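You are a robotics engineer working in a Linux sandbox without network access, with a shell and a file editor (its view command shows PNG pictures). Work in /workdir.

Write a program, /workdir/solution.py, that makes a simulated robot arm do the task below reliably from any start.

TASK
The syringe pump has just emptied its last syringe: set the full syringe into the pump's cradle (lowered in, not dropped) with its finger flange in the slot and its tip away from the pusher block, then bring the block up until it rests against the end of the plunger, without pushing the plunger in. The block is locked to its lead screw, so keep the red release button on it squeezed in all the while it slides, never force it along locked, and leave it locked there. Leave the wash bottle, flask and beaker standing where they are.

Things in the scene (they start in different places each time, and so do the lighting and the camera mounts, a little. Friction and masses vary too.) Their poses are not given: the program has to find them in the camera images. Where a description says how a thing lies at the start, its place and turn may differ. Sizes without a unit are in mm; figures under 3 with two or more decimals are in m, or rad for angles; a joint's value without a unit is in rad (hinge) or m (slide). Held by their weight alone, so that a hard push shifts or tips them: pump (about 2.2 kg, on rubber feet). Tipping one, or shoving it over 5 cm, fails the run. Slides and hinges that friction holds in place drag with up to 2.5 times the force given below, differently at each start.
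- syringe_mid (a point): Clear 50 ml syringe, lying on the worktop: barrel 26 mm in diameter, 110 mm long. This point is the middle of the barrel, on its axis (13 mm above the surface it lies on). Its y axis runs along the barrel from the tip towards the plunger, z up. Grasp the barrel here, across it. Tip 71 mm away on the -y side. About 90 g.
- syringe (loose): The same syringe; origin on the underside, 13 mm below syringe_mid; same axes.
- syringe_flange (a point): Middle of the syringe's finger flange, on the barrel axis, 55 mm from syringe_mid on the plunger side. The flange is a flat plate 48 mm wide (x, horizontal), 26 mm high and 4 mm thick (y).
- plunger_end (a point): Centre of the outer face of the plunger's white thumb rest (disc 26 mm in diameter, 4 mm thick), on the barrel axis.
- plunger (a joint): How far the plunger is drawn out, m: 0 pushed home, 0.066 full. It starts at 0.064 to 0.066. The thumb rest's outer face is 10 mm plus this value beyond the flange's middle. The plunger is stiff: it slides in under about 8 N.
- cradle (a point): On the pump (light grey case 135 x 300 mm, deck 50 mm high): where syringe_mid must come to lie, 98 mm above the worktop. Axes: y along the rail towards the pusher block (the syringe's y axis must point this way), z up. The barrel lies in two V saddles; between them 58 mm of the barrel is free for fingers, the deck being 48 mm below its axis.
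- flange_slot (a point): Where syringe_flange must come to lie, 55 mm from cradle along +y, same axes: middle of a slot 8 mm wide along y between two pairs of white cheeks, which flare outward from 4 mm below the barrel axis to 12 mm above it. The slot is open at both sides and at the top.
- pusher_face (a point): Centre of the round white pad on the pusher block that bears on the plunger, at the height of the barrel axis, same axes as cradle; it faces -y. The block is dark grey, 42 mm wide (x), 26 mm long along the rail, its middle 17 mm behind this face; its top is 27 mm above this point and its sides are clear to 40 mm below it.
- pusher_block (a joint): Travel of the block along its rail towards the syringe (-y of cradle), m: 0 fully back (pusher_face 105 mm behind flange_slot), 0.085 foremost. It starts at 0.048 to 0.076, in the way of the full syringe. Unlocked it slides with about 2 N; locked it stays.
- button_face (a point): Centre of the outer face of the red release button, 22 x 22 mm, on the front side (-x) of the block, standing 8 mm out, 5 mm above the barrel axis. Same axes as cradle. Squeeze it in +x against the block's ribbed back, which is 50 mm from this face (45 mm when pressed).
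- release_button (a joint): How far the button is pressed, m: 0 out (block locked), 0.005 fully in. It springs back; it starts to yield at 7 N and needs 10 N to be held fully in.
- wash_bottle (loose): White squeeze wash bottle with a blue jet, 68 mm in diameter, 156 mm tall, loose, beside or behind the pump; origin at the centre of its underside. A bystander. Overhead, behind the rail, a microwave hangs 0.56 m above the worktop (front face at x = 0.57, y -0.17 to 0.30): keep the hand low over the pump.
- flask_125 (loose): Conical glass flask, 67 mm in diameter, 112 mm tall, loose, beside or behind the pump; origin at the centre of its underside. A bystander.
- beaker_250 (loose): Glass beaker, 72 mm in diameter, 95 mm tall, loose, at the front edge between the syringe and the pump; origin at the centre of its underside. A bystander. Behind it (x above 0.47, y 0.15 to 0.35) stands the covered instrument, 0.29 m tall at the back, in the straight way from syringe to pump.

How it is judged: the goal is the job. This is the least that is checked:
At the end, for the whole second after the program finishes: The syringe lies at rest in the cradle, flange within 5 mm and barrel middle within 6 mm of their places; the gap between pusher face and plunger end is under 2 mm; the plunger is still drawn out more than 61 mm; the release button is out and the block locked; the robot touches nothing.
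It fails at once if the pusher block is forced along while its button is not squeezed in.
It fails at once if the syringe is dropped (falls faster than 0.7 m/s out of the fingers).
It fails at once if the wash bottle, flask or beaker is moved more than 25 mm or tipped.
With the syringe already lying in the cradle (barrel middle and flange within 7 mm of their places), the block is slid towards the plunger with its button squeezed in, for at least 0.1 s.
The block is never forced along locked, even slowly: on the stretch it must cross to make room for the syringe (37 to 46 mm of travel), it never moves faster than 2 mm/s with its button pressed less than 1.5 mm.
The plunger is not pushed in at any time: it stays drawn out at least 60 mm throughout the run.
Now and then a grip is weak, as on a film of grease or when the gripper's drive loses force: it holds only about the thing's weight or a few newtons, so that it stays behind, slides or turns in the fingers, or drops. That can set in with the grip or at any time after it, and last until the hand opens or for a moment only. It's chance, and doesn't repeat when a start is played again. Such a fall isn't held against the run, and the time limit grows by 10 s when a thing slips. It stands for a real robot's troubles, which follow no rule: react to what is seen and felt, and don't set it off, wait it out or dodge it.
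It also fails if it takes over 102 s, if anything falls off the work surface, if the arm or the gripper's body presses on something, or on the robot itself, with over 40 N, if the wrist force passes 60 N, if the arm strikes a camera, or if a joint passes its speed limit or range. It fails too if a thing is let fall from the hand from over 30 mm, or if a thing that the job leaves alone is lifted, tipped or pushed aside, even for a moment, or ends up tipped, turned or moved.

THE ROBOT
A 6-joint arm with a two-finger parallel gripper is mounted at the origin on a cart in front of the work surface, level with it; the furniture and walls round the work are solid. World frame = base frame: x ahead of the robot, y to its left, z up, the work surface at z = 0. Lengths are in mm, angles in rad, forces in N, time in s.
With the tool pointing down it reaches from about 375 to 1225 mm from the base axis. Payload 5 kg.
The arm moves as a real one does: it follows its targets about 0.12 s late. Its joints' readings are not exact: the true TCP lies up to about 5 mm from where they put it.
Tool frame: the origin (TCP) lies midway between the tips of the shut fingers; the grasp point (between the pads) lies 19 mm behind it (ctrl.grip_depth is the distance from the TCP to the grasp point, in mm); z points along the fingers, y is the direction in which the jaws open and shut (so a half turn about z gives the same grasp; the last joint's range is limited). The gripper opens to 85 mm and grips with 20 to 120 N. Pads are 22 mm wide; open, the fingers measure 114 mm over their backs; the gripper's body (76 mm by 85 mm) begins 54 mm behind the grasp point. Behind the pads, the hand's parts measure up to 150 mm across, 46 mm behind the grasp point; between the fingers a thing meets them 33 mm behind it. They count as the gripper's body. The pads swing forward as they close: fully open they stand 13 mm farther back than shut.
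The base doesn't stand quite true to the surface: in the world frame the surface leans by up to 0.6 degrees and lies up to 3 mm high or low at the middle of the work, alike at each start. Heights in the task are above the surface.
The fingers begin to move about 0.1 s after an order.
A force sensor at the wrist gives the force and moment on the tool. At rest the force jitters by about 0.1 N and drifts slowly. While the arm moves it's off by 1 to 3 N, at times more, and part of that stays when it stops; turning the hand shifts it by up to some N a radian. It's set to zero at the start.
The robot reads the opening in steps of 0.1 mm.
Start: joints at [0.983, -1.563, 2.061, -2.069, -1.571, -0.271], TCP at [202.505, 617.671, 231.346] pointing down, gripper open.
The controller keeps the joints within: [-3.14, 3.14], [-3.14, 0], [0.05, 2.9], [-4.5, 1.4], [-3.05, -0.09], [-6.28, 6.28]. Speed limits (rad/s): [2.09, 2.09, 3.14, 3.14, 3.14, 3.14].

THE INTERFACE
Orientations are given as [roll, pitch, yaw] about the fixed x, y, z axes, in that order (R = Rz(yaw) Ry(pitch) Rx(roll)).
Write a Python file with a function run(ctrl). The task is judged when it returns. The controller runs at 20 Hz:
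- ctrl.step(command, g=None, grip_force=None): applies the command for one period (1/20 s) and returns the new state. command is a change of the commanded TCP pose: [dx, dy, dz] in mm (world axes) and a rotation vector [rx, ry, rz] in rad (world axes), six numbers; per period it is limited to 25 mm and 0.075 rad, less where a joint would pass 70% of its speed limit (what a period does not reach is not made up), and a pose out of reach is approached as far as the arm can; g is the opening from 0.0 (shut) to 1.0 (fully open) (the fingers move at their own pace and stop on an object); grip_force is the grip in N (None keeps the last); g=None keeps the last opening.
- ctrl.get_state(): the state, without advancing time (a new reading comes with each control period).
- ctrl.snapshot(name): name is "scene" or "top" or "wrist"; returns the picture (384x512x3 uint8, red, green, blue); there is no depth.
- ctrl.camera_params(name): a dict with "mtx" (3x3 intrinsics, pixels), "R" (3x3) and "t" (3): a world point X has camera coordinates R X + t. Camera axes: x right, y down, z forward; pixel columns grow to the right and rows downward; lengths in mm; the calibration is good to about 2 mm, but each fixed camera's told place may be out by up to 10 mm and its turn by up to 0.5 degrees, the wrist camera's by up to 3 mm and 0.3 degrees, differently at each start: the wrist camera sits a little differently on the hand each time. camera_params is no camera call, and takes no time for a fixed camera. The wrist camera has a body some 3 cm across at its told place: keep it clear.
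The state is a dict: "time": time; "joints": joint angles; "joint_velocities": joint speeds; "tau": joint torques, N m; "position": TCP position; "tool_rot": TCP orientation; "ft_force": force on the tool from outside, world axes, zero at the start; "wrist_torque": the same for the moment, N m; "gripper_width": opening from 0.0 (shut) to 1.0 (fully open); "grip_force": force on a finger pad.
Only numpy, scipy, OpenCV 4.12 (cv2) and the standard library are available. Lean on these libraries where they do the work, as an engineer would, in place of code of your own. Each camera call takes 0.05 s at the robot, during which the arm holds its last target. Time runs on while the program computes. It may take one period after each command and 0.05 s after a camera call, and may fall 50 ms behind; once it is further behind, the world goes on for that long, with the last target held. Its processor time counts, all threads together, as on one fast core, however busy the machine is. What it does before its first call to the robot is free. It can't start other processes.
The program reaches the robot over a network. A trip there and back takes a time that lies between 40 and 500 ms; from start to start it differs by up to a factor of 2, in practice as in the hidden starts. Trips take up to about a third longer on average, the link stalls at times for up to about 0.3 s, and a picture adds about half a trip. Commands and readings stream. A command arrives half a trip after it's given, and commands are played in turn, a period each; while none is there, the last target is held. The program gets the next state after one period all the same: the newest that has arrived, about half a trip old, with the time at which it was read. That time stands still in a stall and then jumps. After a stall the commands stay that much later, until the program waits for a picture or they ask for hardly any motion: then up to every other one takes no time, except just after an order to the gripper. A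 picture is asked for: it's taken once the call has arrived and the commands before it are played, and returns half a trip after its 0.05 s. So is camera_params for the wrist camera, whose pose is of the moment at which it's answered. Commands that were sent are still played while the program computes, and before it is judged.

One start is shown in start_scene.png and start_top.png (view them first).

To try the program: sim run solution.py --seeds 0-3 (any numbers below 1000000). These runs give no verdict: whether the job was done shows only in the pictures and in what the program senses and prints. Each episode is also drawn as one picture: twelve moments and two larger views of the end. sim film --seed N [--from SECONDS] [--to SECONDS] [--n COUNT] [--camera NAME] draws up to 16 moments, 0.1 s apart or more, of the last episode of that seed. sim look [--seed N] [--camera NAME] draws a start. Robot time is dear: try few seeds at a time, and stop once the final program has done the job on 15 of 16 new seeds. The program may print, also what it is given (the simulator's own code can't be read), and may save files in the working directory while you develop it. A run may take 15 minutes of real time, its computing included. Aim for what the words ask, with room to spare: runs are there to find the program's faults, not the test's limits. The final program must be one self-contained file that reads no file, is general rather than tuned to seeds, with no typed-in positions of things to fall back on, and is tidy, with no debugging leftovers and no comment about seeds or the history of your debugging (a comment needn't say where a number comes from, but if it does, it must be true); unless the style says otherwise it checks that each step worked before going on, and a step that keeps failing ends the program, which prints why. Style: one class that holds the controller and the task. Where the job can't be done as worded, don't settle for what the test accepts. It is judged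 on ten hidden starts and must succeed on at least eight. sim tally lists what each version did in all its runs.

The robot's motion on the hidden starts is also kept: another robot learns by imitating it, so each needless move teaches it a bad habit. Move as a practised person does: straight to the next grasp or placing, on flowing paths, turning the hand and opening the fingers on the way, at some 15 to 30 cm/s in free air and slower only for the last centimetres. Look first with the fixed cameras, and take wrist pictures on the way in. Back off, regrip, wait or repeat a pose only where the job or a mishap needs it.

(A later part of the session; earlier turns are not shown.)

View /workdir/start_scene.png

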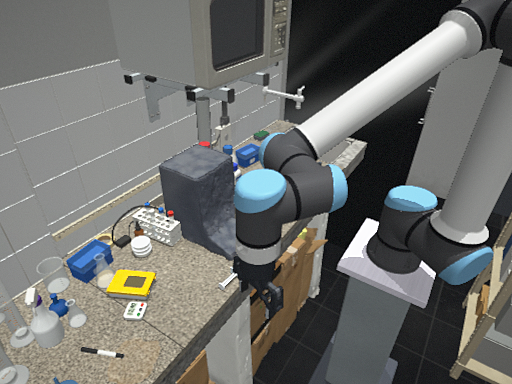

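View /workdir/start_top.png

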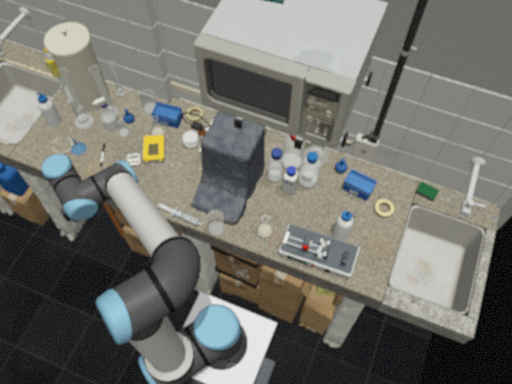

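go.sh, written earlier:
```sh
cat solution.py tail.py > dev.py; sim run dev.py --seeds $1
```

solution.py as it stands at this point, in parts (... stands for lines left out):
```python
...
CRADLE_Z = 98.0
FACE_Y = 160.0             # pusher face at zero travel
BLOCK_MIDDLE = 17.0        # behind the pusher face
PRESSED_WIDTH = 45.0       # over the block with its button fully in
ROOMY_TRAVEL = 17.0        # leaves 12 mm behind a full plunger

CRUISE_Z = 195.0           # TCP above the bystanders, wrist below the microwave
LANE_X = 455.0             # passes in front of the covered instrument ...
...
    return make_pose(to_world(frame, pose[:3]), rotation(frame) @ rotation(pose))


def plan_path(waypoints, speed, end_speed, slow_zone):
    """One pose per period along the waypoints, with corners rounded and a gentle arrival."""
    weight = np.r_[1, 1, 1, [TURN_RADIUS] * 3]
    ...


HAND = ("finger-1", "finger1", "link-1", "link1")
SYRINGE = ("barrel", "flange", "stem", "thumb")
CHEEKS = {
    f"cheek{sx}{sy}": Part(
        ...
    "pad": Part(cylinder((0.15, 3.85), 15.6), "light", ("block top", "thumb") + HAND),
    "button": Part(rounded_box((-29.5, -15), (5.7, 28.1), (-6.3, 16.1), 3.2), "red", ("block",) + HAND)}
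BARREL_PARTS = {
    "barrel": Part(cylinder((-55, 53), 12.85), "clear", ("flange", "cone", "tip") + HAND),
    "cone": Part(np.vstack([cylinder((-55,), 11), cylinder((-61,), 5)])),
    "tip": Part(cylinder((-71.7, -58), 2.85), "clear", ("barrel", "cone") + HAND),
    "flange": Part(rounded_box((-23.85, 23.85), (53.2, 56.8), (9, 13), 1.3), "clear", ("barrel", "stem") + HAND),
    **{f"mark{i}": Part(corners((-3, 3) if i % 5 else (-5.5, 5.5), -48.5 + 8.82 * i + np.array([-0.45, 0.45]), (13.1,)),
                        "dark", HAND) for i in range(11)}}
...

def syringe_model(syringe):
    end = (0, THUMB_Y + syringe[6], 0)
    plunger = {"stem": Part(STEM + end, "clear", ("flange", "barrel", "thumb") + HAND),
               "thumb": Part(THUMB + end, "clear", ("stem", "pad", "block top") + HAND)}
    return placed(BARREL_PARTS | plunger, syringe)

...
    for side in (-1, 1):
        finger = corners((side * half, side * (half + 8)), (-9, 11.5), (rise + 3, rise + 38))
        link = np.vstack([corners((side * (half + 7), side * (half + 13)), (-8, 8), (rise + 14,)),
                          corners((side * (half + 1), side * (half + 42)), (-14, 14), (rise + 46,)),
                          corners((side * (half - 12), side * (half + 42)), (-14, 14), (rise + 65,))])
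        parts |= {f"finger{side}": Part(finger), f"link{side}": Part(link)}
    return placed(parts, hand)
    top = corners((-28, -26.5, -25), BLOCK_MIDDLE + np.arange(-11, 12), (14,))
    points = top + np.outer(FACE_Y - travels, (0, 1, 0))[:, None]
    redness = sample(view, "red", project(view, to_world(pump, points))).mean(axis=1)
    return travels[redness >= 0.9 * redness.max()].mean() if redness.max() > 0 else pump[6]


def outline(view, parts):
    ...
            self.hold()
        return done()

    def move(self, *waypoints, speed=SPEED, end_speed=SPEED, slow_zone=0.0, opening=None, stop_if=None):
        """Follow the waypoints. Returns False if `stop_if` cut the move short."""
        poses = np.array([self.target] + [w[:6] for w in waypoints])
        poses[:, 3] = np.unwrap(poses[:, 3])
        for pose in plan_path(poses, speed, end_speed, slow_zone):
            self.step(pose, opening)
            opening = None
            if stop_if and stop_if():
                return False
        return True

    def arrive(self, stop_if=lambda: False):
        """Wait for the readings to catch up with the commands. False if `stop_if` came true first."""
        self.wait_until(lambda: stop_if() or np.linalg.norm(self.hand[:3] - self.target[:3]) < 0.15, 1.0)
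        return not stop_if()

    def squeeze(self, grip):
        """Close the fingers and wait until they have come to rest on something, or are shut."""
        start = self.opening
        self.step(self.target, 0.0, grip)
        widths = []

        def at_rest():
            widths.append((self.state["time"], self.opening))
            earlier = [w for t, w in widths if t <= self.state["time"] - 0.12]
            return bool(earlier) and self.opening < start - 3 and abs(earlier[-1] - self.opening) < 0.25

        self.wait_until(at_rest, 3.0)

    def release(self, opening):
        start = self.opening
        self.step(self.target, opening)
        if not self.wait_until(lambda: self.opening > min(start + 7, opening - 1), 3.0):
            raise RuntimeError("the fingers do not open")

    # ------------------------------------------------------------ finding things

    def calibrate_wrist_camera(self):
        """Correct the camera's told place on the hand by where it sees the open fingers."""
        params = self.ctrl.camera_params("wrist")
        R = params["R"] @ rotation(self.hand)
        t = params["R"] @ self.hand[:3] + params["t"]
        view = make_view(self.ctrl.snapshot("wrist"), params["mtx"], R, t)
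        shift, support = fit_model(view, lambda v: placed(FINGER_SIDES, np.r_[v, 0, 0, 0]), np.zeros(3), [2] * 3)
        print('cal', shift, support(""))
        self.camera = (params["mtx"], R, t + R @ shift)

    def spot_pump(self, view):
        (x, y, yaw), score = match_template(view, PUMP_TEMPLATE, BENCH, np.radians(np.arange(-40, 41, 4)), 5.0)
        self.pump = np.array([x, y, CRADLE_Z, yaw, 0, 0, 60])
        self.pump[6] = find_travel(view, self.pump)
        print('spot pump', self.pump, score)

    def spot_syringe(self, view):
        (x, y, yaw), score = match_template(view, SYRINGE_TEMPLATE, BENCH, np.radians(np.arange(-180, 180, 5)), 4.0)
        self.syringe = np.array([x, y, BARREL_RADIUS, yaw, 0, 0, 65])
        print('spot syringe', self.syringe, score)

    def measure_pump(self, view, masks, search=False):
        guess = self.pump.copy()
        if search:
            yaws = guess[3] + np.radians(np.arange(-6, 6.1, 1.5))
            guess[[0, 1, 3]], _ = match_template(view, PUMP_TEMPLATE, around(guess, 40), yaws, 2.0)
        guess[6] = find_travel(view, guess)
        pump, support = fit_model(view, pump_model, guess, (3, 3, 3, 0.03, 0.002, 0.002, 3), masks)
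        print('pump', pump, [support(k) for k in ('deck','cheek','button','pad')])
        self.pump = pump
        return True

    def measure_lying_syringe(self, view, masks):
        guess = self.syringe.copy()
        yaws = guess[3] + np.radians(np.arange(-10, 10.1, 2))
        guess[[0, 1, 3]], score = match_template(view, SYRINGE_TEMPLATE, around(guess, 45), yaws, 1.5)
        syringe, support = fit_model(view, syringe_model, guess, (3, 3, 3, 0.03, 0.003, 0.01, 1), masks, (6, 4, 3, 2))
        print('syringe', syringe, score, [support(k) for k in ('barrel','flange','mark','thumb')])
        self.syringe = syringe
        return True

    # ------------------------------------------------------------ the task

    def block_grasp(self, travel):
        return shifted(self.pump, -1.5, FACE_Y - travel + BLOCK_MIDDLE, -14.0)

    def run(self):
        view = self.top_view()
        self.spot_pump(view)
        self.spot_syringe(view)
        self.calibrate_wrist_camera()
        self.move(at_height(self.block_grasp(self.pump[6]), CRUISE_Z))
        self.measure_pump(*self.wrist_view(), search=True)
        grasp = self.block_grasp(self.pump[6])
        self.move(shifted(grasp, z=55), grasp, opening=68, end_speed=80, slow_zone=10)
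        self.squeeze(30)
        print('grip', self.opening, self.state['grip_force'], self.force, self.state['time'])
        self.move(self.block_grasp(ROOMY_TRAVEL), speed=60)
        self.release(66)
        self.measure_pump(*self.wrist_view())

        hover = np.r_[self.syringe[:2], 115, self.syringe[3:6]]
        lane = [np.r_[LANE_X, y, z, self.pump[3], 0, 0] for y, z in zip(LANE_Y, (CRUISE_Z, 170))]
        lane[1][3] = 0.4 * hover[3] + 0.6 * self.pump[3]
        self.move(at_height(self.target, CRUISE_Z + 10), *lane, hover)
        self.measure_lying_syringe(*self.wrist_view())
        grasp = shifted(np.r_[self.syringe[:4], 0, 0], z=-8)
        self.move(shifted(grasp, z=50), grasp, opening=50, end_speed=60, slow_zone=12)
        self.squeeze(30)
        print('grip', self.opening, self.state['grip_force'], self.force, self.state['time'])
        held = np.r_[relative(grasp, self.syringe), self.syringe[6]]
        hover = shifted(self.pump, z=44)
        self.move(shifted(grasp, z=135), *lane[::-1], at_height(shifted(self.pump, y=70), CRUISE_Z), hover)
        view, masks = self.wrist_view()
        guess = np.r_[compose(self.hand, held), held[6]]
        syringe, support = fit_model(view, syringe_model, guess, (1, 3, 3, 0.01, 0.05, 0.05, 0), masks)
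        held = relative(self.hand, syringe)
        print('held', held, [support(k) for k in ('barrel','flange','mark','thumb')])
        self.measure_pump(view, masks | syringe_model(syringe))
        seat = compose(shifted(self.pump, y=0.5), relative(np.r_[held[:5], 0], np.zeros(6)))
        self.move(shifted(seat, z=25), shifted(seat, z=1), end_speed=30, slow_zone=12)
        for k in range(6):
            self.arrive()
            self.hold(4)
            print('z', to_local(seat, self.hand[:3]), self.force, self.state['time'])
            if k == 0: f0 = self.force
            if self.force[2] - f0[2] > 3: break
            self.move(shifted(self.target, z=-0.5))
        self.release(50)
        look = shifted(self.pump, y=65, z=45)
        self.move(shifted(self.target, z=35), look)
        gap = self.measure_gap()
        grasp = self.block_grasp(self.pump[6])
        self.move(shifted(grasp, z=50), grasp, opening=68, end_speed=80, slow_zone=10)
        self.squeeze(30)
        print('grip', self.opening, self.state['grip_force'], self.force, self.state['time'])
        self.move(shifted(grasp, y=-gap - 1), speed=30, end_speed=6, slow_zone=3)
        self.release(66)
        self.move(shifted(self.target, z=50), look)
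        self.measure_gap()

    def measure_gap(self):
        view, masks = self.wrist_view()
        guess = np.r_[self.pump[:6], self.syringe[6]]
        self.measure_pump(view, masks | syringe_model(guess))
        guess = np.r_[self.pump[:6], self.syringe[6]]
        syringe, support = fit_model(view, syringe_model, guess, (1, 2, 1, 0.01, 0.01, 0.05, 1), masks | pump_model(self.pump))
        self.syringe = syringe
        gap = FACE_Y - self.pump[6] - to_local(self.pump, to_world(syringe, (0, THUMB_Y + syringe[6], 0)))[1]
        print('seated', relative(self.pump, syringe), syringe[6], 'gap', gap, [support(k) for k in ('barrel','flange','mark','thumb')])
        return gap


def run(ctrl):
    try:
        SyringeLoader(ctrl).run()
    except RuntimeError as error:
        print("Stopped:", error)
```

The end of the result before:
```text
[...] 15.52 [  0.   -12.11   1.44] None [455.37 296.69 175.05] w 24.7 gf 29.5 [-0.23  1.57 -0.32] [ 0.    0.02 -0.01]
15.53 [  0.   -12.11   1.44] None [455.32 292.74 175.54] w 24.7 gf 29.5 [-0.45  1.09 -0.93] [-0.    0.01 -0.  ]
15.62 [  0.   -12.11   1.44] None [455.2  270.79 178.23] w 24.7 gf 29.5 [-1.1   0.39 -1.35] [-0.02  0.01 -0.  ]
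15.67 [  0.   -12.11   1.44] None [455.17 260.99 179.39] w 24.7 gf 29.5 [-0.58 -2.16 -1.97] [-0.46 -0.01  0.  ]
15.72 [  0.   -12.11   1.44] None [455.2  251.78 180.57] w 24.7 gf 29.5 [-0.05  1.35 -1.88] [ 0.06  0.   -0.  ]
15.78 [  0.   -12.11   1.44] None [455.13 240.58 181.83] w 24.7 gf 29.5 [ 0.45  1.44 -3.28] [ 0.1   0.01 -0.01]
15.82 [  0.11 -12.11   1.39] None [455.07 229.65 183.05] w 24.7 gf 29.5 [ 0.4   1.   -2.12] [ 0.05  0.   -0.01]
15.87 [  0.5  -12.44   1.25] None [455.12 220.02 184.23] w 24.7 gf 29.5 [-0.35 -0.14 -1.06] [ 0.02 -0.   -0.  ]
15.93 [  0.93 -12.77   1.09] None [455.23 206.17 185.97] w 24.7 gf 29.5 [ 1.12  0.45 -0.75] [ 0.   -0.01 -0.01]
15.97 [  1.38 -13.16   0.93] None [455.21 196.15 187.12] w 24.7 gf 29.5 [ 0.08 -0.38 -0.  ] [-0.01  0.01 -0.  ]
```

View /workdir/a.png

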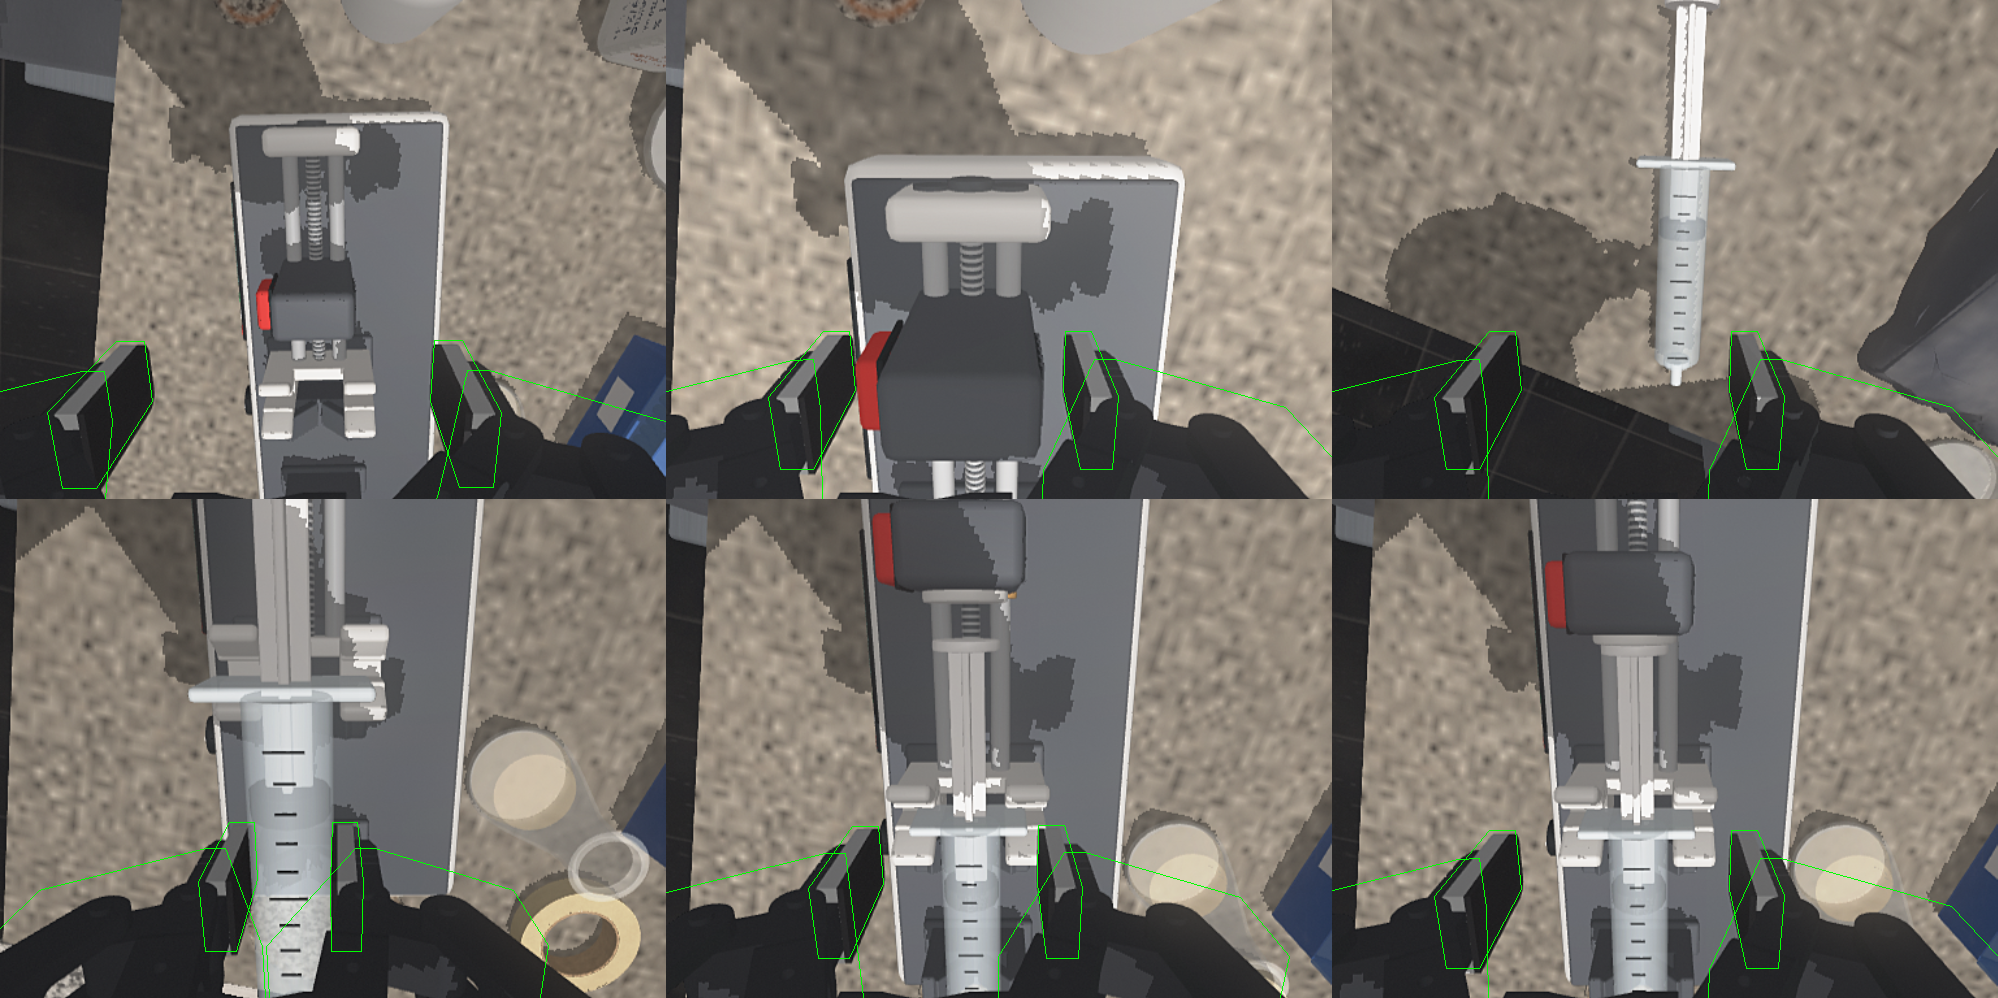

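```bash
cd /workdir; python3 - <<'E'
s=open('solution.py').read()
s=s.replace("(side * (half + 1), side * (half + 42)), (-14, 14), (rise + 46,)","(side * (half + 6), side * (half + 42)), (-14, 14), (rise + 46,)").replace("(side * (half - 12), side * (half + 42))","(side * (half - 3), side * (half + 42))")
s=s.replace('''"clear", ("flange", "cone", "tip") + HAND),''','''"clear", ("plate", "cone", "tip") + HAND),''')
s=s.replace('''    "cone": Part(''','''    "plate": Part(corners((-24, 24), (52, 60), (-13, 13))),
    "cone": Part(''')
s=s.replace('''"clear", ("flange", "barrel", "thumb") + HAND)''','''"light", ("plate", "thumb") + HAND)''').replace('''Part(THUMB + end, "clear",''','''Part(THUMB + end, "light",''')
s=s.replace('''(9, 13), 1.3), "clear",''','''(9, 13), 1.3), "light",''').replace("(-70, -4)","(-74, -4)")
s=s.replace('SYRINGE = ("barrel", "flange", "stem", "thumb")','SYRINGE = ("barrel", "plate", "stem", "thumb")')
s=s.replace('''PRESSED_WIDTH = 45.0       # over the block with its button fully in
''','''PRESSED_WIDTH = 45.0       # over the block with its button fully in
SLOT_PLAY = 2.0            # of the flange, either way
''')
s=s.replace('''TRIES = 4
''','''GRIP = 30.0
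TRIES = 4
''')
a=s.index("    def move(self, *waypoints")
s=s[:a]+'''    def move(self, *waypoints, speed=SPEED, end_speed=SPEED, slow_zone=0.0, opening=None, stop_if=None):
        """Follow the waypoints. Returns False if `stop_if` cut the move short."""
        poses = np.array([self.target] + [w[:6] for w in waypoints])
        poses[:, 3] = np.unwrap(poses[:, 3], discont=5.5)
        for pose in plan_path(poses, speed, end_speed, slow_zone):
            self.step(pose, opening)
            opening = None
            if stop_if and stop_if():
                return False
        return True

    def route(self, goal):
        """Waypoints to a goal: over the bystanders, round the instrument, turning on the way."""
        start = self.target
        if np.linalg.norm(goal[:2] - start[:2]) < 50:
            return [at_height(start, max(start[2], goal[2] - 30)), goal]
        places = [start[:2]]
        for y in sorted(LANE_Y, reverse=bool(goal[1] < start[1])):
            if (y - start[1]) * (goal[1] - y) > 0:
                places.append(np.array([LANE_X, y]))
        last_leg = places[-1] - goal[:2]
        if goal[2] < clear_height(goal[1]) - 30 and np.linalg.norm(last_leg) > 100:
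            places.append(goal[:2] + 70 * last_leg / np.linalg.norm(last_leg))
        along = np.cumsum(np.linalg.norm(np.diff([start[:2], *places, goal[:2]], axis=0), axis=1))
        waypoints = []
        for place, share in zip(places, along / along[-1]):
            turn = start[3:6] + share * (goal[3:6] - start[3:6])
            if share > 0 and place[1] in LANE_Y:   # keep the plunger from swinging into the instrument
                turn[0] = np.clip(turn[0], -0.6, 0.6)
            waypoints.append(np.r_[place, clear_height(place[1]), turn])
        return waypoints + [goal]

    def arrive(self, stop_if):
        """Wait for the readings to catch up with the commands. False if `stop_if` came true first."""
        self.wait_until(lambda: stop_if() or np.linalg.norm(self.hand[:3] - self.target[:3]) < 0.15, 1.0)
        return not stop_if()

    def pushed(self, limit):
        """A test for whether the force on the hand has changed by `limit` from what it is now."""
        rest = self.force
        return lambda: np.linalg.norm(self.force - rest) > limit

    def back_off(self, rise):
        """Take the hand up from where a touch was felt."""
        self.move(at_height(self.target, self.hand[2] + rise))

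    def holds(self, width, tolerance):
        return abs(self.opening - width) < tolerance and self.state["grip_force"] > 0.4 * GRIP

    def squeeze(self, width, tolerance):
        """Shut the fingers. True once they press firmly on something of that width."""
        self.step(self.target, 0.0, GRIP)
        self.wait_until(lambda: self.holds(width, tolerance) or self.opening < width - 5, 1.5)
        return self.holds(width, tolerance)

    def ease_fingers(self, pose, start, end):
        """Change the opening evenly while the hand makes a small shift."""
        origin = self.target
        for share in np.linspace(0, 1, 6)[1:]:
            self.step(origin + share * (pose - origin), start + share * (end - start), GRIP)

    # ------------------------------------------------------------ finding things

    def calibrate_wrist_camera(self):
        """Correct the camera's told place on the hand by where it sees the open fingers."""
        params = self.ctrl.camera_params("wrist")
        R = params["R"] @ rotation(self.hand)
        t = params["R"] @ self.hand[:3] + params["t"]
        view = make_view(self.ctrl.snapshot("wrist"), params["mtx"], R, t)
        shift, support = fit_model(view, lambda v: placed(FINGER_SIDES, np.r_[v, 0, 0, 0]), np.zeros(3), [2] * 3)
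        print('cal', shift, support("")) #D
        trusted = support("") > 0.4 and np.linalg.norm(shift) < 5
        self.camera = (params["mtx"], R, t + R @ shift if trusted else t)

    def spot_pump(self, view):
        (x, y, yaw), score = match_template(view, PUMP_TEMPLATE, BENCH, np.radians(np.arange(-40, 41, 4)), 5.0)
        self.pump = np.array([x, y, CRADLE_Z, yaw, 0, 0, 0])
        self.pump[6] = find_travel(view, self.pump)
        print('spot pump', self.pump, score) #D
        return score > 0.7

    def spot_syringe(self, view):
        (x, y, yaw), score = match_template(view, SYRINGE_TEMPLATE, BENCH, np.radians(np.arange(-180, 180, 5)), 4.0)
        print('spot syringe', x, y, yaw, score) #D
        self.syringe = np.array([x, y, BARREL_RADIUS, yaw, 0, 0, 65]) if score > 0.55 else None

    def measure_pump(self, view, masks, search=False, block_in_view=True):
        guess = self.pump.copy()
        if search:
            yaws = guess[3] + np.radians(np.arange(-6, 6.1, 1.5))
            guess[[0, 1, 3]], _ = match_template(view, PUMP_TEMPLATE, around(guess, 40), yaws, 2.0)
        if block_in_view:
            guess[6] = find_travel(view, guess)
        spread = (3, 3, 3, 0.03, 0.002, 0.002, 3 * block_in_view)
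        pump, support = fit_model(view, pump_model, guess, spread, masks, (8, 5, 3, 2) if search else (5, 3, 2))
        print('pump', pump, np.array([support(k) for k in ('deck','cheek','button','pad')])) #D
        if support("deck") < 0.6 or support("button" if block_in_view else "cheek") < 0.35:
            return False
        self.pump = pump
        return True

    def look_at_pump(self, search=False, masks=None, block_in_view=True):
        """Measure the pump from where the hand is. Returns the picture and the hand in it."""
        for attempt in range(TRIES):
            view, hand = self.wrist_view()
            if self.measure_pump(view, hand | (masks or {}), search or attempt > 0, block_in_view):
                return view, hand
        raise RuntimeError("the wrist camera cannot make out the pump")

    def fit_syringe(self, view, masks, guesses, spread):
        """The syringe's pose from the first guess that fits well, else from the best, else None."""
        best, best_support = None, 0.55
        for guess in guesses:
            syringe, support = fit_model(view, syringe_model, guess, spread, masks, (6, 4, 3, 2))
            print(' fit', syringe, np.array([support(k) for k in ('barrel','flange','mark','stem','thumb')])) #D
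            quality = (support("barrel", "stem") + support("flange", "thumb", "mark")) / 2
            if quality > best_support and support("flange") > 0.3:
                best, best_support = syringe, quality
            if best_support > 0.75:
                break
        return best

    def measure_lying_syringe(self):
        view, hand = self.wrist_view()

        def guesses():
            near = np.radians(np.arange(-10, 10.1, 2))
            searches = [(near, 45, 1.5, self.syringe[2] - BARREL_RADIUS)]
            searches += [(np.radians(np.arange(-180, 180, 4)), 120, 3.0, lift) for lift in (0, 30, 60, 90)]
            for turns, margin, step, lift in searches:
                (x, y, yaw), _ = match_template(view, SYRINGE_TEMPLATE, around(self.syringe, margin),
                                                self.syringe[3] + turns, step, lift)
                yield np.r_[x, y, BARREL_RADIUS + lift, np.angle(np.exp(1j * yaw)), 0, 0, self.syringe[6]]

        self.syringe = self.fit_syringe(view, hand, guesses(), (3, 3, 3, 0.03, 0.005, 0.02, 1))
        return self.syringe is not None

    def measure_held_syringe(self, view, masks, expected):
        """The syringe's pose in the hand, in which it may have slid or turned."""
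        slips = [(y, pitch) for y in (0, -7, 7) for pitch in np.radians((0, -10, 10, -20, 20, -30, 30, -40, 40))]
        guesses = (np.r_[compose(self.hand, expected + (0, y, 0, 0, pitch, 0)), self.syringe[6]] for y, pitch in slips)
        syringe = self.fit_syringe(view, masks, guesses, (2, 3, 3, 0.02, 0.05, 0.05, 0))
        return None if syringe is None else relative(self.hand, syringe)

    def inspect_cradle(self):
        """Rise to where the camera is over the plunger's end. True if the syringe lies seated."""
        lookout = shifted(self.pump, y=65, z=45)
        self.move(shifted(self.target, z=40), lookout)
        draw = self.syringe[6]
        view, hand = self.look_at_pump(masks=syringe_model(np.r_[self.pump[:6], draw]))
        guesses = (np.r_[shifted(self.pump, y=y), draw] for y in (0, -2, 2))
        syringe = self.fit_syringe(view, hand | pump_model(self.pump), guesses, (1, 2, 1, 0.01, 0.005, 0.05, 1))
        self.syringe = np.r_[self.pump[:6], draw] if syringe is None else syringe
        print('seated', relative(self.pump, self.syringe), self.syringe[6], 'gap', self.gap(), self.state['time']) #D
        offsets = to_local(self.pump, to_world(self.syringe, [(0, 0, 0), (0, FLANGE_Y, 0)])) - [(0, 0, 0), (0, FLANGE_Y, 0)]
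        return syringe is not None and np.linalg.norm(offsets, axis=1).max() < 4

    def gap(self):
        plunger_end = to_world(self.syringe, (0, THUMB_Y + self.syringe[6], 0))
        return FACE_Y - self.pump[6] - to_local(self.pump, plunger_end)[1]

    # ------------------------------------------------------------ the pusher block

    def block_grasp(self, travel, pressed):
        """The hand with one pad on the button and one on the block's back. As the button yields, the
        middle shifts by half its stroke, and the hand rises by what the pads swing forward."""
        x, z = (-1.7, -14.0) if pressed else (-4.0, -15.0)
        return shifted(self.pump, x, FACE_Y - travel + BLOCK_MIDDLE, z)

    def slide_block(self, travel, speed, end_speed, force_limit):
        """Squeeze the button, slide the block, let it lock. Stops sliding if the squeeze slackens or
        the block resists; the caller looks how far it got."""
        rail, rest = rotation(self.pump)[:, 1], self.force
        grasp = self.block_grasp(self.pump[6], pressed=False)
        above = [shifted(grasp, z=50)] if self.target[2] > grasp[2] + 30 else []
        if not self.move(*above, grasp, opening=64, end_speed=90, slow_zone=10, stop_if=self.pushed(15)):
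            print("The hand touched something on its way to the block.")
            return self.back_off(50)
        self.step(self.target, 52.0, GRIP)
        self.hold(1)
        self.ease_fingers(self.block_grasp(self.pump[6], pressed=True), 52.0, PRESSED_WIDTH)

        def trouble():
            return not self.holds(PRESSED_WIDTH - 0.5, 1.5) or abs((self.force - rest) @ rail) > force_limit

        if not self.squeeze(PRESSED_WIDTH - 0.5, 1.5):
            print("The button is not squeezed in.")
        elif not self.move(self.block_grasp(travel, pressed=True), speed=speed, end_speed=end_speed,
                           slow_zone=3, stop_if=trouble):
            print("Stopped sliding: the squeeze slackened or the block resists.")
        self.hold(4)   # the arm lags, and the block must stand before it locks
        self.ease_fingers(shifted(self.target, x=-2.3, z=-1), PRESSED_WIDTH, 52.0)
        self.step(self.target, 66.0)
        self.hold(2)

    # ------------------------------------------------------------ the syringe

    def find_lost_syringe(self):
        """Look for the syringe from above, taking the arm out of the way if need be."""
        for y in (None, LANE_Y[0] - 400, LANE_Y[1] + 250):
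            if y is not None:
                self.move(*self.route(np.array([LANE_X, y, CRUISE_Z, 0, 0, 0])))
            self.spot_syringe(self.top_view())
            if self.syringe is not None:
                return
        raise RuntimeError("the syringe is nowhere to be seen")

    def holds_syringe(self):
        return abs(self.opening - 2 * BARREL_RADIUS) < 4

    def pick_syringe(self):
        """Grasp the barrel's middle. Returns the syringe's pose in the hand, or None."""
        if self.syringe is None:
            self.find_lost_syringe()
        height = 115 if self.syringe[1] > LANE_Y[1] else CRUISE_Z
        self.move(*self.route(np.r_[self.syringe[:2], height, self.syringe[3], 0, 0]), opening=60)
        if not self.measure_lying_syringe():
            print("The syringe is not where it seemed to be.")
            return None
        grasp = shifted(np.r_[self.syringe[:5], 0], z=-9)
        if not self.move(shifted(grasp, z=50), grasp, opening=46, end_speed=70, slow_zone=12, stop_if=self.pushed(12)):
            print("The hand touched something on its way to the syringe.")
            self.back_off(60)
            return None
        for _ in range(2):
            if self.squeeze(2 * BARREL_RADIUS - 1, 2.5):
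                return np.r_[0, relative(grasp, self.syringe)[1:3], 0, 0, relative(grasp, self.syringe)[5]]
            print("No firm grip on the barrel.")
            self.step(self.target, 46.0)
            self.wait_until(lambda: self.opening > 40, 1.5)
        return None

    def carry_syringe(self):
        """Carry the syringe to above the cradle. False if it is lost on the way."""
        origin = self.syringe[:3]
        if self.move(*self.route(shifted(self.pump, z=44)), stop_if=lambda: not self.holds_syringe()):
            return True
        print("The syringe slipped out of the fingers.")
        if np.linalg.norm(self.hand[:2] - origin[:2]) > 60:
            self.syringe = None
        return False

    def seat_syringe(self, expected):
        """Lower the held syringe until the saddles bear it, and let go. False if it is lost first."""
        for _ in range(TRIES):
            view, hand = self.wrist_view()
            if not self.holds_syringe():
                print("The syringe slipped out of the fingers.")
                self.syringe = np.r_[self.pump[:6], self.syringe[6]]
                return False
            held = self.measure_held_syringe(view, hand, expected)
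            print('held', held) #D
            if held is None:
                continue
            expected = held
            syringe = syringe_model(np.r_[compose(self.hand, held), self.syringe[6]])
            if not any(self.measure_pump(view, hand | syringe, search, False) for search in (False, True)):
                continue
            seat = compose(shifted(self.pump, y=0.6), relative(np.r_[held[:5], 0], np.zeros(6)))
            rest = self.force

            def borne():
                return self.force[2] - rest[2] > 1.5 and self.hand[2] < seat[2] + 2.5

            def blocked():
                return np.linalg.norm(self.force - rest) > 8 and self.hand[2] >= seat[2] + 2.5

            def touched():
                return borne() or blocked()

            if (self.move(at_height(seat, seat[2] + 28), at_height(seat, seat[2] - 0.3), end_speed=35, slow_zone=12,
                          stop_if=blocked) and self.arrive(touched)):
                self.move(at_height(seat, seat[2] - 4), speed=2.5, stop_if=touched)
            print('touch', self.hand[2] - seat[2], self.force - rest, self.state['time']) #D
            if not blocked():
                self.step(self.target, 52.0)
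                self.hold(4)
                return True
            print("The syringe met something above its seat.")
            self.move(at_height(self.target, self.pump[2] + 44))
        raise RuntimeError("the syringe cannot be lowered into the cradle")

    # ------------------------------------------------------------ the task

    def survey(self):
        for _ in range(TRIES):
            view = self.top_view()
            if self.spot_pump(view):
                self.spot_syringe(view)
                return self.calibrate_wrist_camera()
        raise RuntimeError("the pump is nowhere to be seen")

    def make_room(self):
        self.move(at_height(self.block_grasp(self.pump[6], pressed=False), CRUISE_Z))
        self.look_at_pump(search=True)
        for _ in range(TRIES):
            self.slide_block(ROOMY_TRAVEL, speed=50, end_speed=50, force_limit=12)
            self.look_at_pump()
            if self.pump[6] < ROOMY_TRAVEL + 5:
                return
        raise RuntimeError("the block does not slide back")

    def load_syringe(self):
        for _ in range(TRIES):
            held = self.pick_syringe()
            if held is not None and self.carry_syringe() and self.seat_syringe(held):
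                if self.inspect_cradle():
                    return
                print("The syringe does not lie in its seat.")
        raise RuntimeError("the syringe does not get into the cradle")

    def bring_up_block(self):
        """Close the gap and go on by part of the flange's play in its slot: the block then rests
        against the plunger while the syringe is still free to give way."""
        for _ in range(TRIES):
            play = SLOT_PLAY + to_local(self.pump, self.syringe[:3])[1]
            travel = self.pump[6] + self.gap() + np.clip(0.5 * play, 0.3, 1.3)
            self.slide_block(travel, speed=30, end_speed=8, force_limit=8)
            if not self.inspect_cradle():
                raise RuntimeError("the syringe has left its seat")
            if self.syringe[6] < 62:
                raise RuntimeError("the plunger has been pushed in")
            if self.gap() < 0.6:
                return
        raise RuntimeError("the block does not come up to the plunger")

    def run(self):
        self.survey()
        self.make_room()
        self.load_syringe()
        self.bring_up_block()
        print(f"Done: the block rests against the plunger, which is drawn out {self.syringe[6]:.1f} mm.")


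def run(ctrl):
    try:
        SyringeLoader(ctrl).run()
    except RuntimeError as error:
        print(f"Stopped: {error}.")
'''
s=s.replace('''def plan_path(''','''def clear_height(y):
    """A TCP height that clears the bystanders: the beaker on the left, the wash bottle by the pump."""
    return np.interp(y, (LANE_Y[0], LANE_Y[1], LANE_Y[1] + 60), (CRUISE_Z, 165, 140))


def plan_path(''')
s=s.replace("else pump[6]\n","else pump[6]\n")
open('solution.py','w').write(s)
E
sh go.sh 0,2,3
```

```text
seed 0: ran (27.78 s, 0.33 s of it while the program computed)
  peaks (forces smoothed over 0.04 s; joint_speed as a share of its limit): {'wrist_N': 11.21, 'joint_speed': 0.36}
  printed:
    spot pump [ 490.   -345.     98.     -0.07    0.      0.     73.  ] 1.3762540817260742
    spot syringe 524.0 448.0 0.3490658503988659 0.7576318979263306
    cal [ 1.373 -0.397  0.42 ] 0.9015151515151515
    pump [ 482.117 -346.276   96.956   -0.062   -0.001    0.008   70.875] [0.994 0.939 1.    0.   ]
    pump [ 482.377 -345.316   96.578   -0.062    0.001    0.009   17.408] [0.973 0.    0.955 0.   ]
     fit [515.858 444.803  11.941   0.39   -0.006   0.003  66.498] [1.    0.979 1.    1.    0.   ]
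     fit [ 482.492 -344.748  150.78    -0.065    0.01     0.016   66.498] [0.895 0.287 1.    1.    0.   ]
     fit [ 482.499 -344.731  150.803   -0.065    0.01     0.016   66.498] [0.894 0.308 1.    1.    0.   ]
    held [-0.275  0.478 10.293 -0.002  0.008  0.007]
    pump [ 482.327 -346.672   95.652   -0.062    0.002    0.009   17.408] [1.    0.885 0.    0.   ]
    touch -0.48527255194920826 [-0.809  0.496  2.259] 19.8833
    pump [ 482.337 -345.567   96.383   -0.063    0.002    0.01    16.757] [0.965 0.817 0.645 0.676]
     fit [ 482.006 -346.643   95.056   -0.063    0.005    0.009   66.088] [1.    0.583 1.    0.955 0.571]
    seated [-0.249 -1.097 -1.328 -0.     0.003 -0.001] 66.08824854305698 gap 13.251991458123996 21.475
    pump [ 482.209 -346.363   96.64    -0.062   -0.       0.01    30.91 ] [0.944 0.862 1.    0.714]
     fit [ 481.862 -348.398   95.258   -0.063    0.007    0.009   66.114] [1.    0.568 1.    0.966 1.   ]
    seated [-0.207 -2.052 -1.384 -0.001  0.007 -0.001] 66.11408906264556 gap 0.03145591772198486 26.375
    Done: the block rests against the plunger, which is drawn out 66.1 mm.
    log d/r_1799223016434.pkl t 26.375
seed 2: ran (22.57 s, 2.72 s of it while the program computed)
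  peaks (forces smoothed over 0.04 s; joint_speed as a share of its limit): {'wrist_N': 12.99, 'joint_speed': 0.37}
  printed:
    spot pump [ 475. -335.   98.    0.    0.    0.   52.] 1.3364307880401611
    spot syringe 452.0 400.0 0.0 0.7613496780395508
    cal [ 0.604 -0.972 -0.521] 0.8769230769230769
    pump [ 459.33  -342.417   96.199   -0.038    0.001    0.002   51.   ] [1.    0.968 0.955 0.   ]
    pump [ 459.323 -341.482   96.19    -0.042    0.002    0.002   17.512] [0.973 0.    0.953 0.   ]
     fit [439.24  384.403  10.066   0.031  -0.011  -0.001  65.823] [0.829 0.917 1.    1.    0.69 ]
     fit [ 459.396 -341.593  151.978   -0.042    0.015    0.      65.823] [0.813 0.23  1.    1.    0.   ]
     fit [ 459.393 -341.592  151.973   -0.042    0.015   -0.001   65.823] [0.846 0.236 1.    1.    0.   ]
     fit [ 458.223 -344.741  146.376   -0.055    0.083    0.019   65.823] [0.51  0.254 0.16  0.991 0.   ]
     fit [ 460.397 -340.931  150.243   -0.011   -0.449    0.151   65.823] [0.245 0.188 0.187 0.494 0.154]
     fit [ 458.856 -345.468  143.02    -0.054    0.304   -0.001   65.823] [0.293 0.061 0.294 0.5   0.   ]
     fit [ 460.394 -340.93   150.229   -0.011   -0.448    0.151   65.823] [0.245 0.188 0.187 0.494 0.083]
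     fit [ 459.963 -328.378  167.259   -0.078    0.614    0.036   65.823] [0.145 0.048 0.206 0.64  0.   ]
     fit [ 460.119 -344.359  146.114    0.002   -0.671    0.092   65.823] [0.176 0.774 0.088 0.629 0.222]
     fit [ 450.34  -347.887  137.386   -0.142    0.668    0.198   65.823] [0.038 0.03  0.11  0.122 0.115]
     fit [ 459.286 -345.855  152.455   -0.042    0.013    0.007   65.823] [0.864 0.358 0.014 1.    0.   ]
     fit [ 459.397 -341.592  151.979   -0.042    0.015    0.      65.823] [0.813 0.243 1.    1.    0.   ]
     fit [ 459.041 -350.215  152.069   -0.043    0.017    0.003   65.823] [0.873 0.    0.824 0.966 0.   ]
     fit [ 459.395 -341.589  151.981   -0.042    0.015   -0.      65.823] [0.835 0.23  1.    1.    0.   ]
     fit [ 458.86  -343.152  155.079   -0.065    0.403    0.002   65.823] [0.222 0.089 0.16  0.5   0.   ]
     fit [ 459.42  -351.073  147.723   -0.014   -0.496    0.086   65.823] [0.234 0.561 0.306 0.476 0.043]
     fit [ 459.835 -336.602  166.746   -0.07     0.572   -0.099   65.823] [0.122 0.052 0.15  0.618 0.   ]
     fit [ 459.771 -348.904  148.308    0.      -0.689    0.081   65.823] [0.192 0.532 0.093 0.532 0.159]
     fit [ 452.87  -349.131  149.342   -0.109    0.687    0.278   65.823] [0.056 0.182 0.124 0.485 0.03 ]
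     fit [ 459.693 -333.075  151.677   -0.043    0.011    0.005   65.823] [0.688 0.202 0.76  1.    0.   ]
     fit [ 459.688 -333.099  151.642   -0.042    0.011    0.004   65.823] [0.688 0.191 0.76  1.    0.   ]
     fit [ 458.599 -337.078  146.795   -0.055    0.079   -0.013   65.823] [0.454 0.194 0.084 0.989 0.   ]
     fit [ 460.306 -332.096  150.763   -0.026   -0.207   -0.036   65.823] [0.525 0.216 0.243 0.5   0.   ]
     fit [ 459.423 -333.274  151.839   -0.059    0.342   -0.024   65.823] [0.31  0.316 0.135 0.5   0.   ]
     fit [ 461.079 -333.247  151.721    0.002   -0.599    0.106   65.823] [0.299 0.338 0.222 0.456 0.05 ]
     fit [ 459.755 -332.207  154.926   -0.065    0.527    0.123   65.823] [0.169 0.08  0.188 0.511 0.   ]
     fit [ 459.493 -333.595  149.281   -0.071   -0.668   -0.154   65.823] [0.36  0.254 0.22  0.29  0.133]
     fit [ 458.629 -337.352  144.278   -0.032    0.645   -0.004   65.823] [0.119 0.013 0.147 0.145 0.   ]
    held None
     fit [ 459.445 -341.729  151.936   -0.042    0.014   -0.      65.823] [0.835 0.297 1.    1.    0.   ]
     fit [ 459.437 -341.76   151.894   -0.042    0.014    0.      65.823] [0.835 0.263 1.    1.    0.   ]
     fit [ 458.461 -344.247  147.433   -0.053    0.069    0.015   65.823] [0.588 0.281 0.164 1.    0.   ]
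     fit [ 460.181 -340.947  149.957   -0.017   -0.4     -0.014   65.823] [0.229 0.132 0.256 0.495 0.   ]
     fit [ 458.924 -345.312  143.433   -0.054    0.306   -0.002   65.823] [0.243 0.045 0.282 0.5   0.   ]
     fit [ 460.309 -340.89   150.275   -0.014   -0.436    0.304   65.823] [0.232 0.179 0.128 0.505 0.1  ]
     fit [ 459.788 -331.017  163.757   -0.076    0.592    0.012   65.823] [0.109 0.041 0.205 0.591 0.   ]
     fit [ 460.466 -343.952  149.339    0.005   -0.67     0.098   65.823] [0.176 0.79  0.211 0.5   0.156]
     fit [ 456.212 -337.914  152.791   -0.119    0.708    0.095   65.823] [0.054 0.012 0.154 0.26  0.   ]
     fit [ 459.397 -346.072  152.835   -0.041    0.007   -0.008   65.823] [0.802 0.343 0.    1.    0.   ]
     fit [ 459.441 -341.723  151.941   -0.042    0.014   -0.      65.823] [0.857 0.243 1.    1.    0.   ]
     fit [ 459.106 -350.266  152.137   -0.043    0.018    0.003   65.823] [0.817 0.048 0.824 0.975 0.   ]
     fit [ 458.618 -344.336  148.23    -0.051    0.059    0.013   65.823] [0.595 0.281 0.099 1.    0.   ]
     fit [ 459.201 -341.619  157.446   -0.064    0.416    0.014   65.823] [0.184 0.099 0.164 0.509 0.   ]
     fit [ 459.341 -351.25   147.117   -0.016   -0.474    0.086   65.823] [0.241 0.476 0.299 0.477 0.048]
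     fit [ 459.964 -337.162  166.182   -0.068    0.57    -0.078   65.823] [0.158 0.052 0.179 0.625 0.   ]
     fit [ 460.15  -347.886  150.379    0.006   -0.724    0.09    65.823] [0.197 0.355 0.086 0.525 0.045]
     fit [ 452.825 -348.75   149.358   -0.111    0.691    0.266   65.823] [0.037 0.087 0.094 0.5   0.067]
     fit [ 459.888 -332.465  152.714   -0.043    0.021    0.003   65.823] [0.658 0.26  0.756 1.    0.   ]
     fit [ 459.888 -332.468  152.711   -0.043    0.021    0.002   65.823] [0.649 0.26  0.756 1.    0.   ]
     fit [ 458.861 -336.451  147.832   -0.053    0.073    0.033   65.823] [0.509 0.203 0.107 1.    0.   ]
     fit [ 460.389 -333.827  148.622   -0.02    -0.338   -0.21    65.823] [0.364 0.221 0.177 0.494 0.   ]
     fit [ 459.356 -335.501  147.628   -0.056    0.288    0.031   65.823] [0.327 0.629 0.172 0.5   0.   ]
     fit [ 461.154 -333.389  151.913    0.003   -0.617   -0.028   65.823] [0.289 0.254 0.306 0.478 0.042]
     fit [ 459.505 -333.05   153.977   -0.067    0.518    0.051   65.823] [0.187 0.106 0.168 0.495 0.   ]
     fit [ 459.875 -332.859  153.424   -0.049   -0.671   -0.042   65.823] [0.346 0.242 0.258 0.131 0.032]
     fit [ 458.638 -340.598  139.009   -0.027    0.628   -0.011   65.823] [0.127 0.    0.193 0.184 0.   ]
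    held None
     fit [ 459.442 -341.725  151.948   -0.042    0.014    0.      65.823] [0.835 0.27  1.    1.    0.   ]
     fit [ 459.434 -341.759  151.904   -0.042    0.014    0.      65.823] [0.846 0.276 1.    1.    0.   ]
     fit [ 458.474 -344.222  147.484   -0.053    0.069    0.015   65.823] [0.593 0.281 0.164 1.    0.   ]
     fit [ 460.142 -340.932  149.98    -0.017   -0.399   -0.011   65.823] [0.229 0.132 0.269 0.5   0.   ]
     fit [ 458.923 -345.287  143.467   -0.054    0.306   -0.      65.823] [0.28  0.045 0.288 0.5   0.   ]
     fit [ 460.279 -340.888  150.289   -0.014   -0.436    0.305   65.823] [0.213 0.179 0.134 0.505 0.1  ]
     fit [ 459.753 -330.891  163.948   -0.077    0.593    0.012   65.823] [0.182 0.05  0.208 0.581 0.   ]
     fit [ 460.433 -343.93   149.394    0.004   -0.671    0.097   65.823] [0.161 0.774 0.211 0.5   0.178]
     fit [ 456.93  -336.622  154.8     -0.113    0.714    0.099   65.823] [0.018 0.024 0.165 0.287 0.   ]
     fit [ 459.396 -346.064  152.85    -0.041    0.007   -0.005   65.823] [0.815 0.343 0.    1.    0.   ]
     fit [ 459.443 -341.718  151.957   -0.042    0.015    0.      65.823] [0.835 0.284 1.    1.    0.   ]
     fit [ 459.103 -350.272  152.138   -0.043    0.018    0.003   65.823] [0.845 0.048 0.824 0.975 0.   ]
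     fit [ 458.617 -344.324  148.256   -0.051    0.06     0.012   65.823] [0.607 0.281 0.099 1.    0.   ]
     fit [ 459.136 -341.519  157.586   -0.065    0.417    0.013   65.823] [0.184 0.11  0.164 0.509 0.   ]
     fit [ 459.178 -351.18   146.271   -0.02    -0.429    0.13    65.823] [0.263 0.364 0.274 0.489 0.059]
     fit [ 459.964 -337.049  166.34    -0.069    0.57    -0.08    65.823] [0.158 0.052 0.174 0.622 0.   ]
     fit [ 460.13  -347.885  150.402    0.005   -0.725    0.09    65.823] [0.227 0.355 0.086 0.525 0.068]
     fit [ 452.838 -348.768  149.467   -0.111    0.69     0.271   65.823] [0.075 0.091 0.107 0.496 0.107]
     fit [ 459.887 -332.471  152.715   -0.043    0.021    0.003   65.823] [0.658 0.26  0.756 1.    0.   ]
     fit [ 459.887 -332.471  152.714   -0.043    0.02     0.003   65.823] [0.658 0.26  0.756 1.    0.   ]
     fit [ 458.859 -336.421  147.853   -0.053    0.074    0.033   65.823] [0.504 0.186 0.107 1.    0.   ]
     fit [ 460.419 -334.33   148.206   -0.017   -0.382   -0.041   65.823] [0.284 0.246 0.222 0.5   0.   ]
     fit [ 459.416 -335.471  147.708   -0.055    0.288    0.03    65.823] [0.35  0.625 0.183 0.5   0.   ]
     fit [ 461.192 -333.389  151.946    0.003   -0.618   -0.024   65.823] [0.286 0.254 0.304 0.463 0.042]
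     fit [ 459.562 -333.051  154.007   -0.067    0.518    0.048   65.823] [0.18  0.095 0.174 0.5   0.   ]
     fit [ 459.625 -333.478  150.043   -0.063   -0.685    0.049   65.823] [0.388 0.188 0.262 0.068 0.3  ]
     fit [ 458.625 -340.497  139.175   -0.028    0.631    0.028   65.823] [0.14  0.014 0.193 0.205 0.   ]
    held None
     fit [ 459.444 -341.738  151.934   -0.042    0.014   -0.      65.823] [0.835 0.23  1.    1.    0.   ]
     fit [ 459.437 -341.769  151.895   -0.042    0.014    0.      65.823] [0.824 0.289 1.    1.    0.   ]
     fit [ 458.47  -344.236  147.466   -0.053    0.069    0.015   65.823] [0.588 0.281 0.164 1.    0.   ]
     fit [ 460.089 -340.885  150.017   -0.018   -0.396   -0.006   65.823] [0.271 0.13  0.25  0.495 0.   ]
     fit [ 458.894 -345.184  143.616   -0.055    0.308    0.003   65.823] [0.28  0.061 0.288 0.505 0.   ]
     fit [ 460.293 -340.897  150.298   -0.015   -0.433    0.335   65.823] [0.221 0.224 0.115 0.505 0.125]
     fit [ 460.    -329.257  166.034   -0.076    0.61     0.      65.823] [0.125 0.05  0.215 0.63  0.   ]
     fit [ 460.435 -343.985  149.28     0.005   -0.669    0.097   65.823] [0.188 0.79  0.211 0.5   0.111]
     fit [ 451.243 -351.88   132.45    -0.103    0.632    0.086   65.823] [0.053 0.033 0.114 0.556 0.143]
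     fit [ 459.394 -346.069  152.825   -0.041    0.007   -0.005   65.823] [0.79  0.343 0.    1.    0.   ]
     fit [ 459.442 -341.747  151.922   -0.042    0.014   -0.      65.823] [0.824 0.284 1.    1.    0.   ]
     fit [ 459.106 -350.272  152.141   -0.043    0.018    0.003   65.823] [0.803 0.048 0.824 0.975 0.   ]
     fit [ 458.609 -344.345  148.218   -0.051    0.059    0.013   65.823] [0.571 0.281 0.099 1.    0.   ]
     fit [ 459.049 -341.6    157.463   -0.066    0.416    0.015   65.823] [0.184 0.122 0.158 0.509 0.   ]
     fit [ 459.217 -351.161  146.606   -0.019   -0.443    0.129   65.823] [0.278 0.469 0.276 0.489 0.083]
     fit [ 459.86  -337.686  165.467   -0.069    0.567   -0.077   65.823] [0.132 0.052 0.179 0.631 0.   ]
     fit [ 460.131 -347.898  150.386    0.005   -0.724    0.09    65.823] [0.2   0.349 0.086 0.525 0.068]
     fit [ 452.886 -348.909  148.673   -0.111    0.697    0.278   65.823] [0.037 0.091 0.082 0.504 0.056]
     fit [ 459.888 -332.477  152.71    -0.043    0.02     0.002   65.823] [0.649 0.26  0.756 1.    0.   ]
     fit [ 459.887 -332.476  152.711   -0.043    0.02     0.002   65.823] [0.649 0.26  0.756 1.    0.   ]
     fit [ 458.868 -336.45   147.846   -0.053    0.073    0.032   65.823] [0.505 0.203 0.107 1.    0.   ]
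     fit [ 460.413 -334.324  148.219   -0.017   -0.382   -0.042   65.823] [0.3   0.246 0.222 0.5   0.   ]
     fit [ 459.378 -335.541  147.577   -0.055    0.287    0.03    65.823] [0.36  0.629 0.172 0.5   0.   ]
     fit [ 461.175 -333.395  151.933    0.003   -0.617   -0.025   65.823] [0.278 0.269 0.31  0.463 0.042]
     fit [ 459.525 -333.06   153.99    -0.067    0.518    0.049   65.823] [0.187 0.106 0.174 0.495 0.   ]
     fit [ 459.751 -333.088  152.896   -0.053   -0.661   -0.052   65.823] [0.338 0.242 0.302 0.1   0.097]
     fit [ 458.585 -340.703  138.831   -0.027    0.629    0.026   65.823] [0.148 0.013 0.195 0.184 0.   ]
    held None
    Stopped: the syringe cannot be lowered into the cradle.
    log d/r_1799223014178.pkl t 21.2083
seed 3: ran (28.79 s, 0.25 s of it while the program computed)
  peaks (forces smoothed over 0.04 s; joint_speed as a share of its limit): {'wrist_N': 11.73, 'joint_speed': 0.36}
  printed:
    spot pump [ 525.   -410.     98.      0.14    0.      0.     50.  ] 1.309162974357605
    spot syringe 476.0 416.0 -1.1344640137963142 0.761915922164917
    cal [0.454 1.407 0.864] 0.8863636363636364
    pump [ 518.383 -405.439   96.081    0.112    0.001    0.006   50.593] [0.986 0.924 0.957 0.   ]
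    pump [ 518.417 -404.526   95.81     0.112    0.002    0.007   17.468] [0.967 0.    0.977 0.   ]
     fit [477.69  420.982  12.346  -1.124  -0.003   0.008  65.   ] [1. 1. 1. 1. 0.]
     fit [ 518.738 -405.066  149.099    0.114    0.011    0.002   65.   ] [0.876 0.987 0.847 0.887 0.   ]
    held [-0.016 -0.623  9.365  0.002  0.009 -0.005]
    pump [ 518.881 -406.075   94.808    0.113    0.002    0.006   17.468] [1.    0.878 0.    0.   ]
    touch -0.5540069435746489 [0.728 0.441 1.681] 20.9833
    pump [ 518.629 -404.392   95.938    0.112    0.001    0.007   17.509] [0.972 0.75  0.969 0.825]
     fit [ 518.533 -405.023   95.118    0.111    0.012    0.008   64.582] [0.979 0.526 0.978 0.909 0.886]
    seated [-0.16  -0.618 -0.821 -0.001  0.012  0.   ] 64.58192452814758 gap 13.536005726831235 22.575
    pump [ 518.582 -405.144   95.742    0.112    0.002    0.007   31.698] [0.935 0.802 1.    0.833]
     fit [ 518.651 -406.318   95.219    0.111    0.017    0.007   64.646] [0.989 0.579 0.914 0.919 1.   ]
    seated [-0.059 -1.175 -0.522 -0.001  0.015 -0.   ] 64.64648123799012 gap -0.15482509530582433 27.3667
    Done: the block rests against the plunger, which is drawn out 64.6 mm.
    log d/r_1799223018013.pkl t 27.3667
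seed 0 drawn, picture: /workdir/pics/film_9_0.png
seed 2 drawn, picture: /workdir/pics/film_9_2.png
seed 3 drawn, picture: /workdir/pics/film_9_3.png
3 run
```

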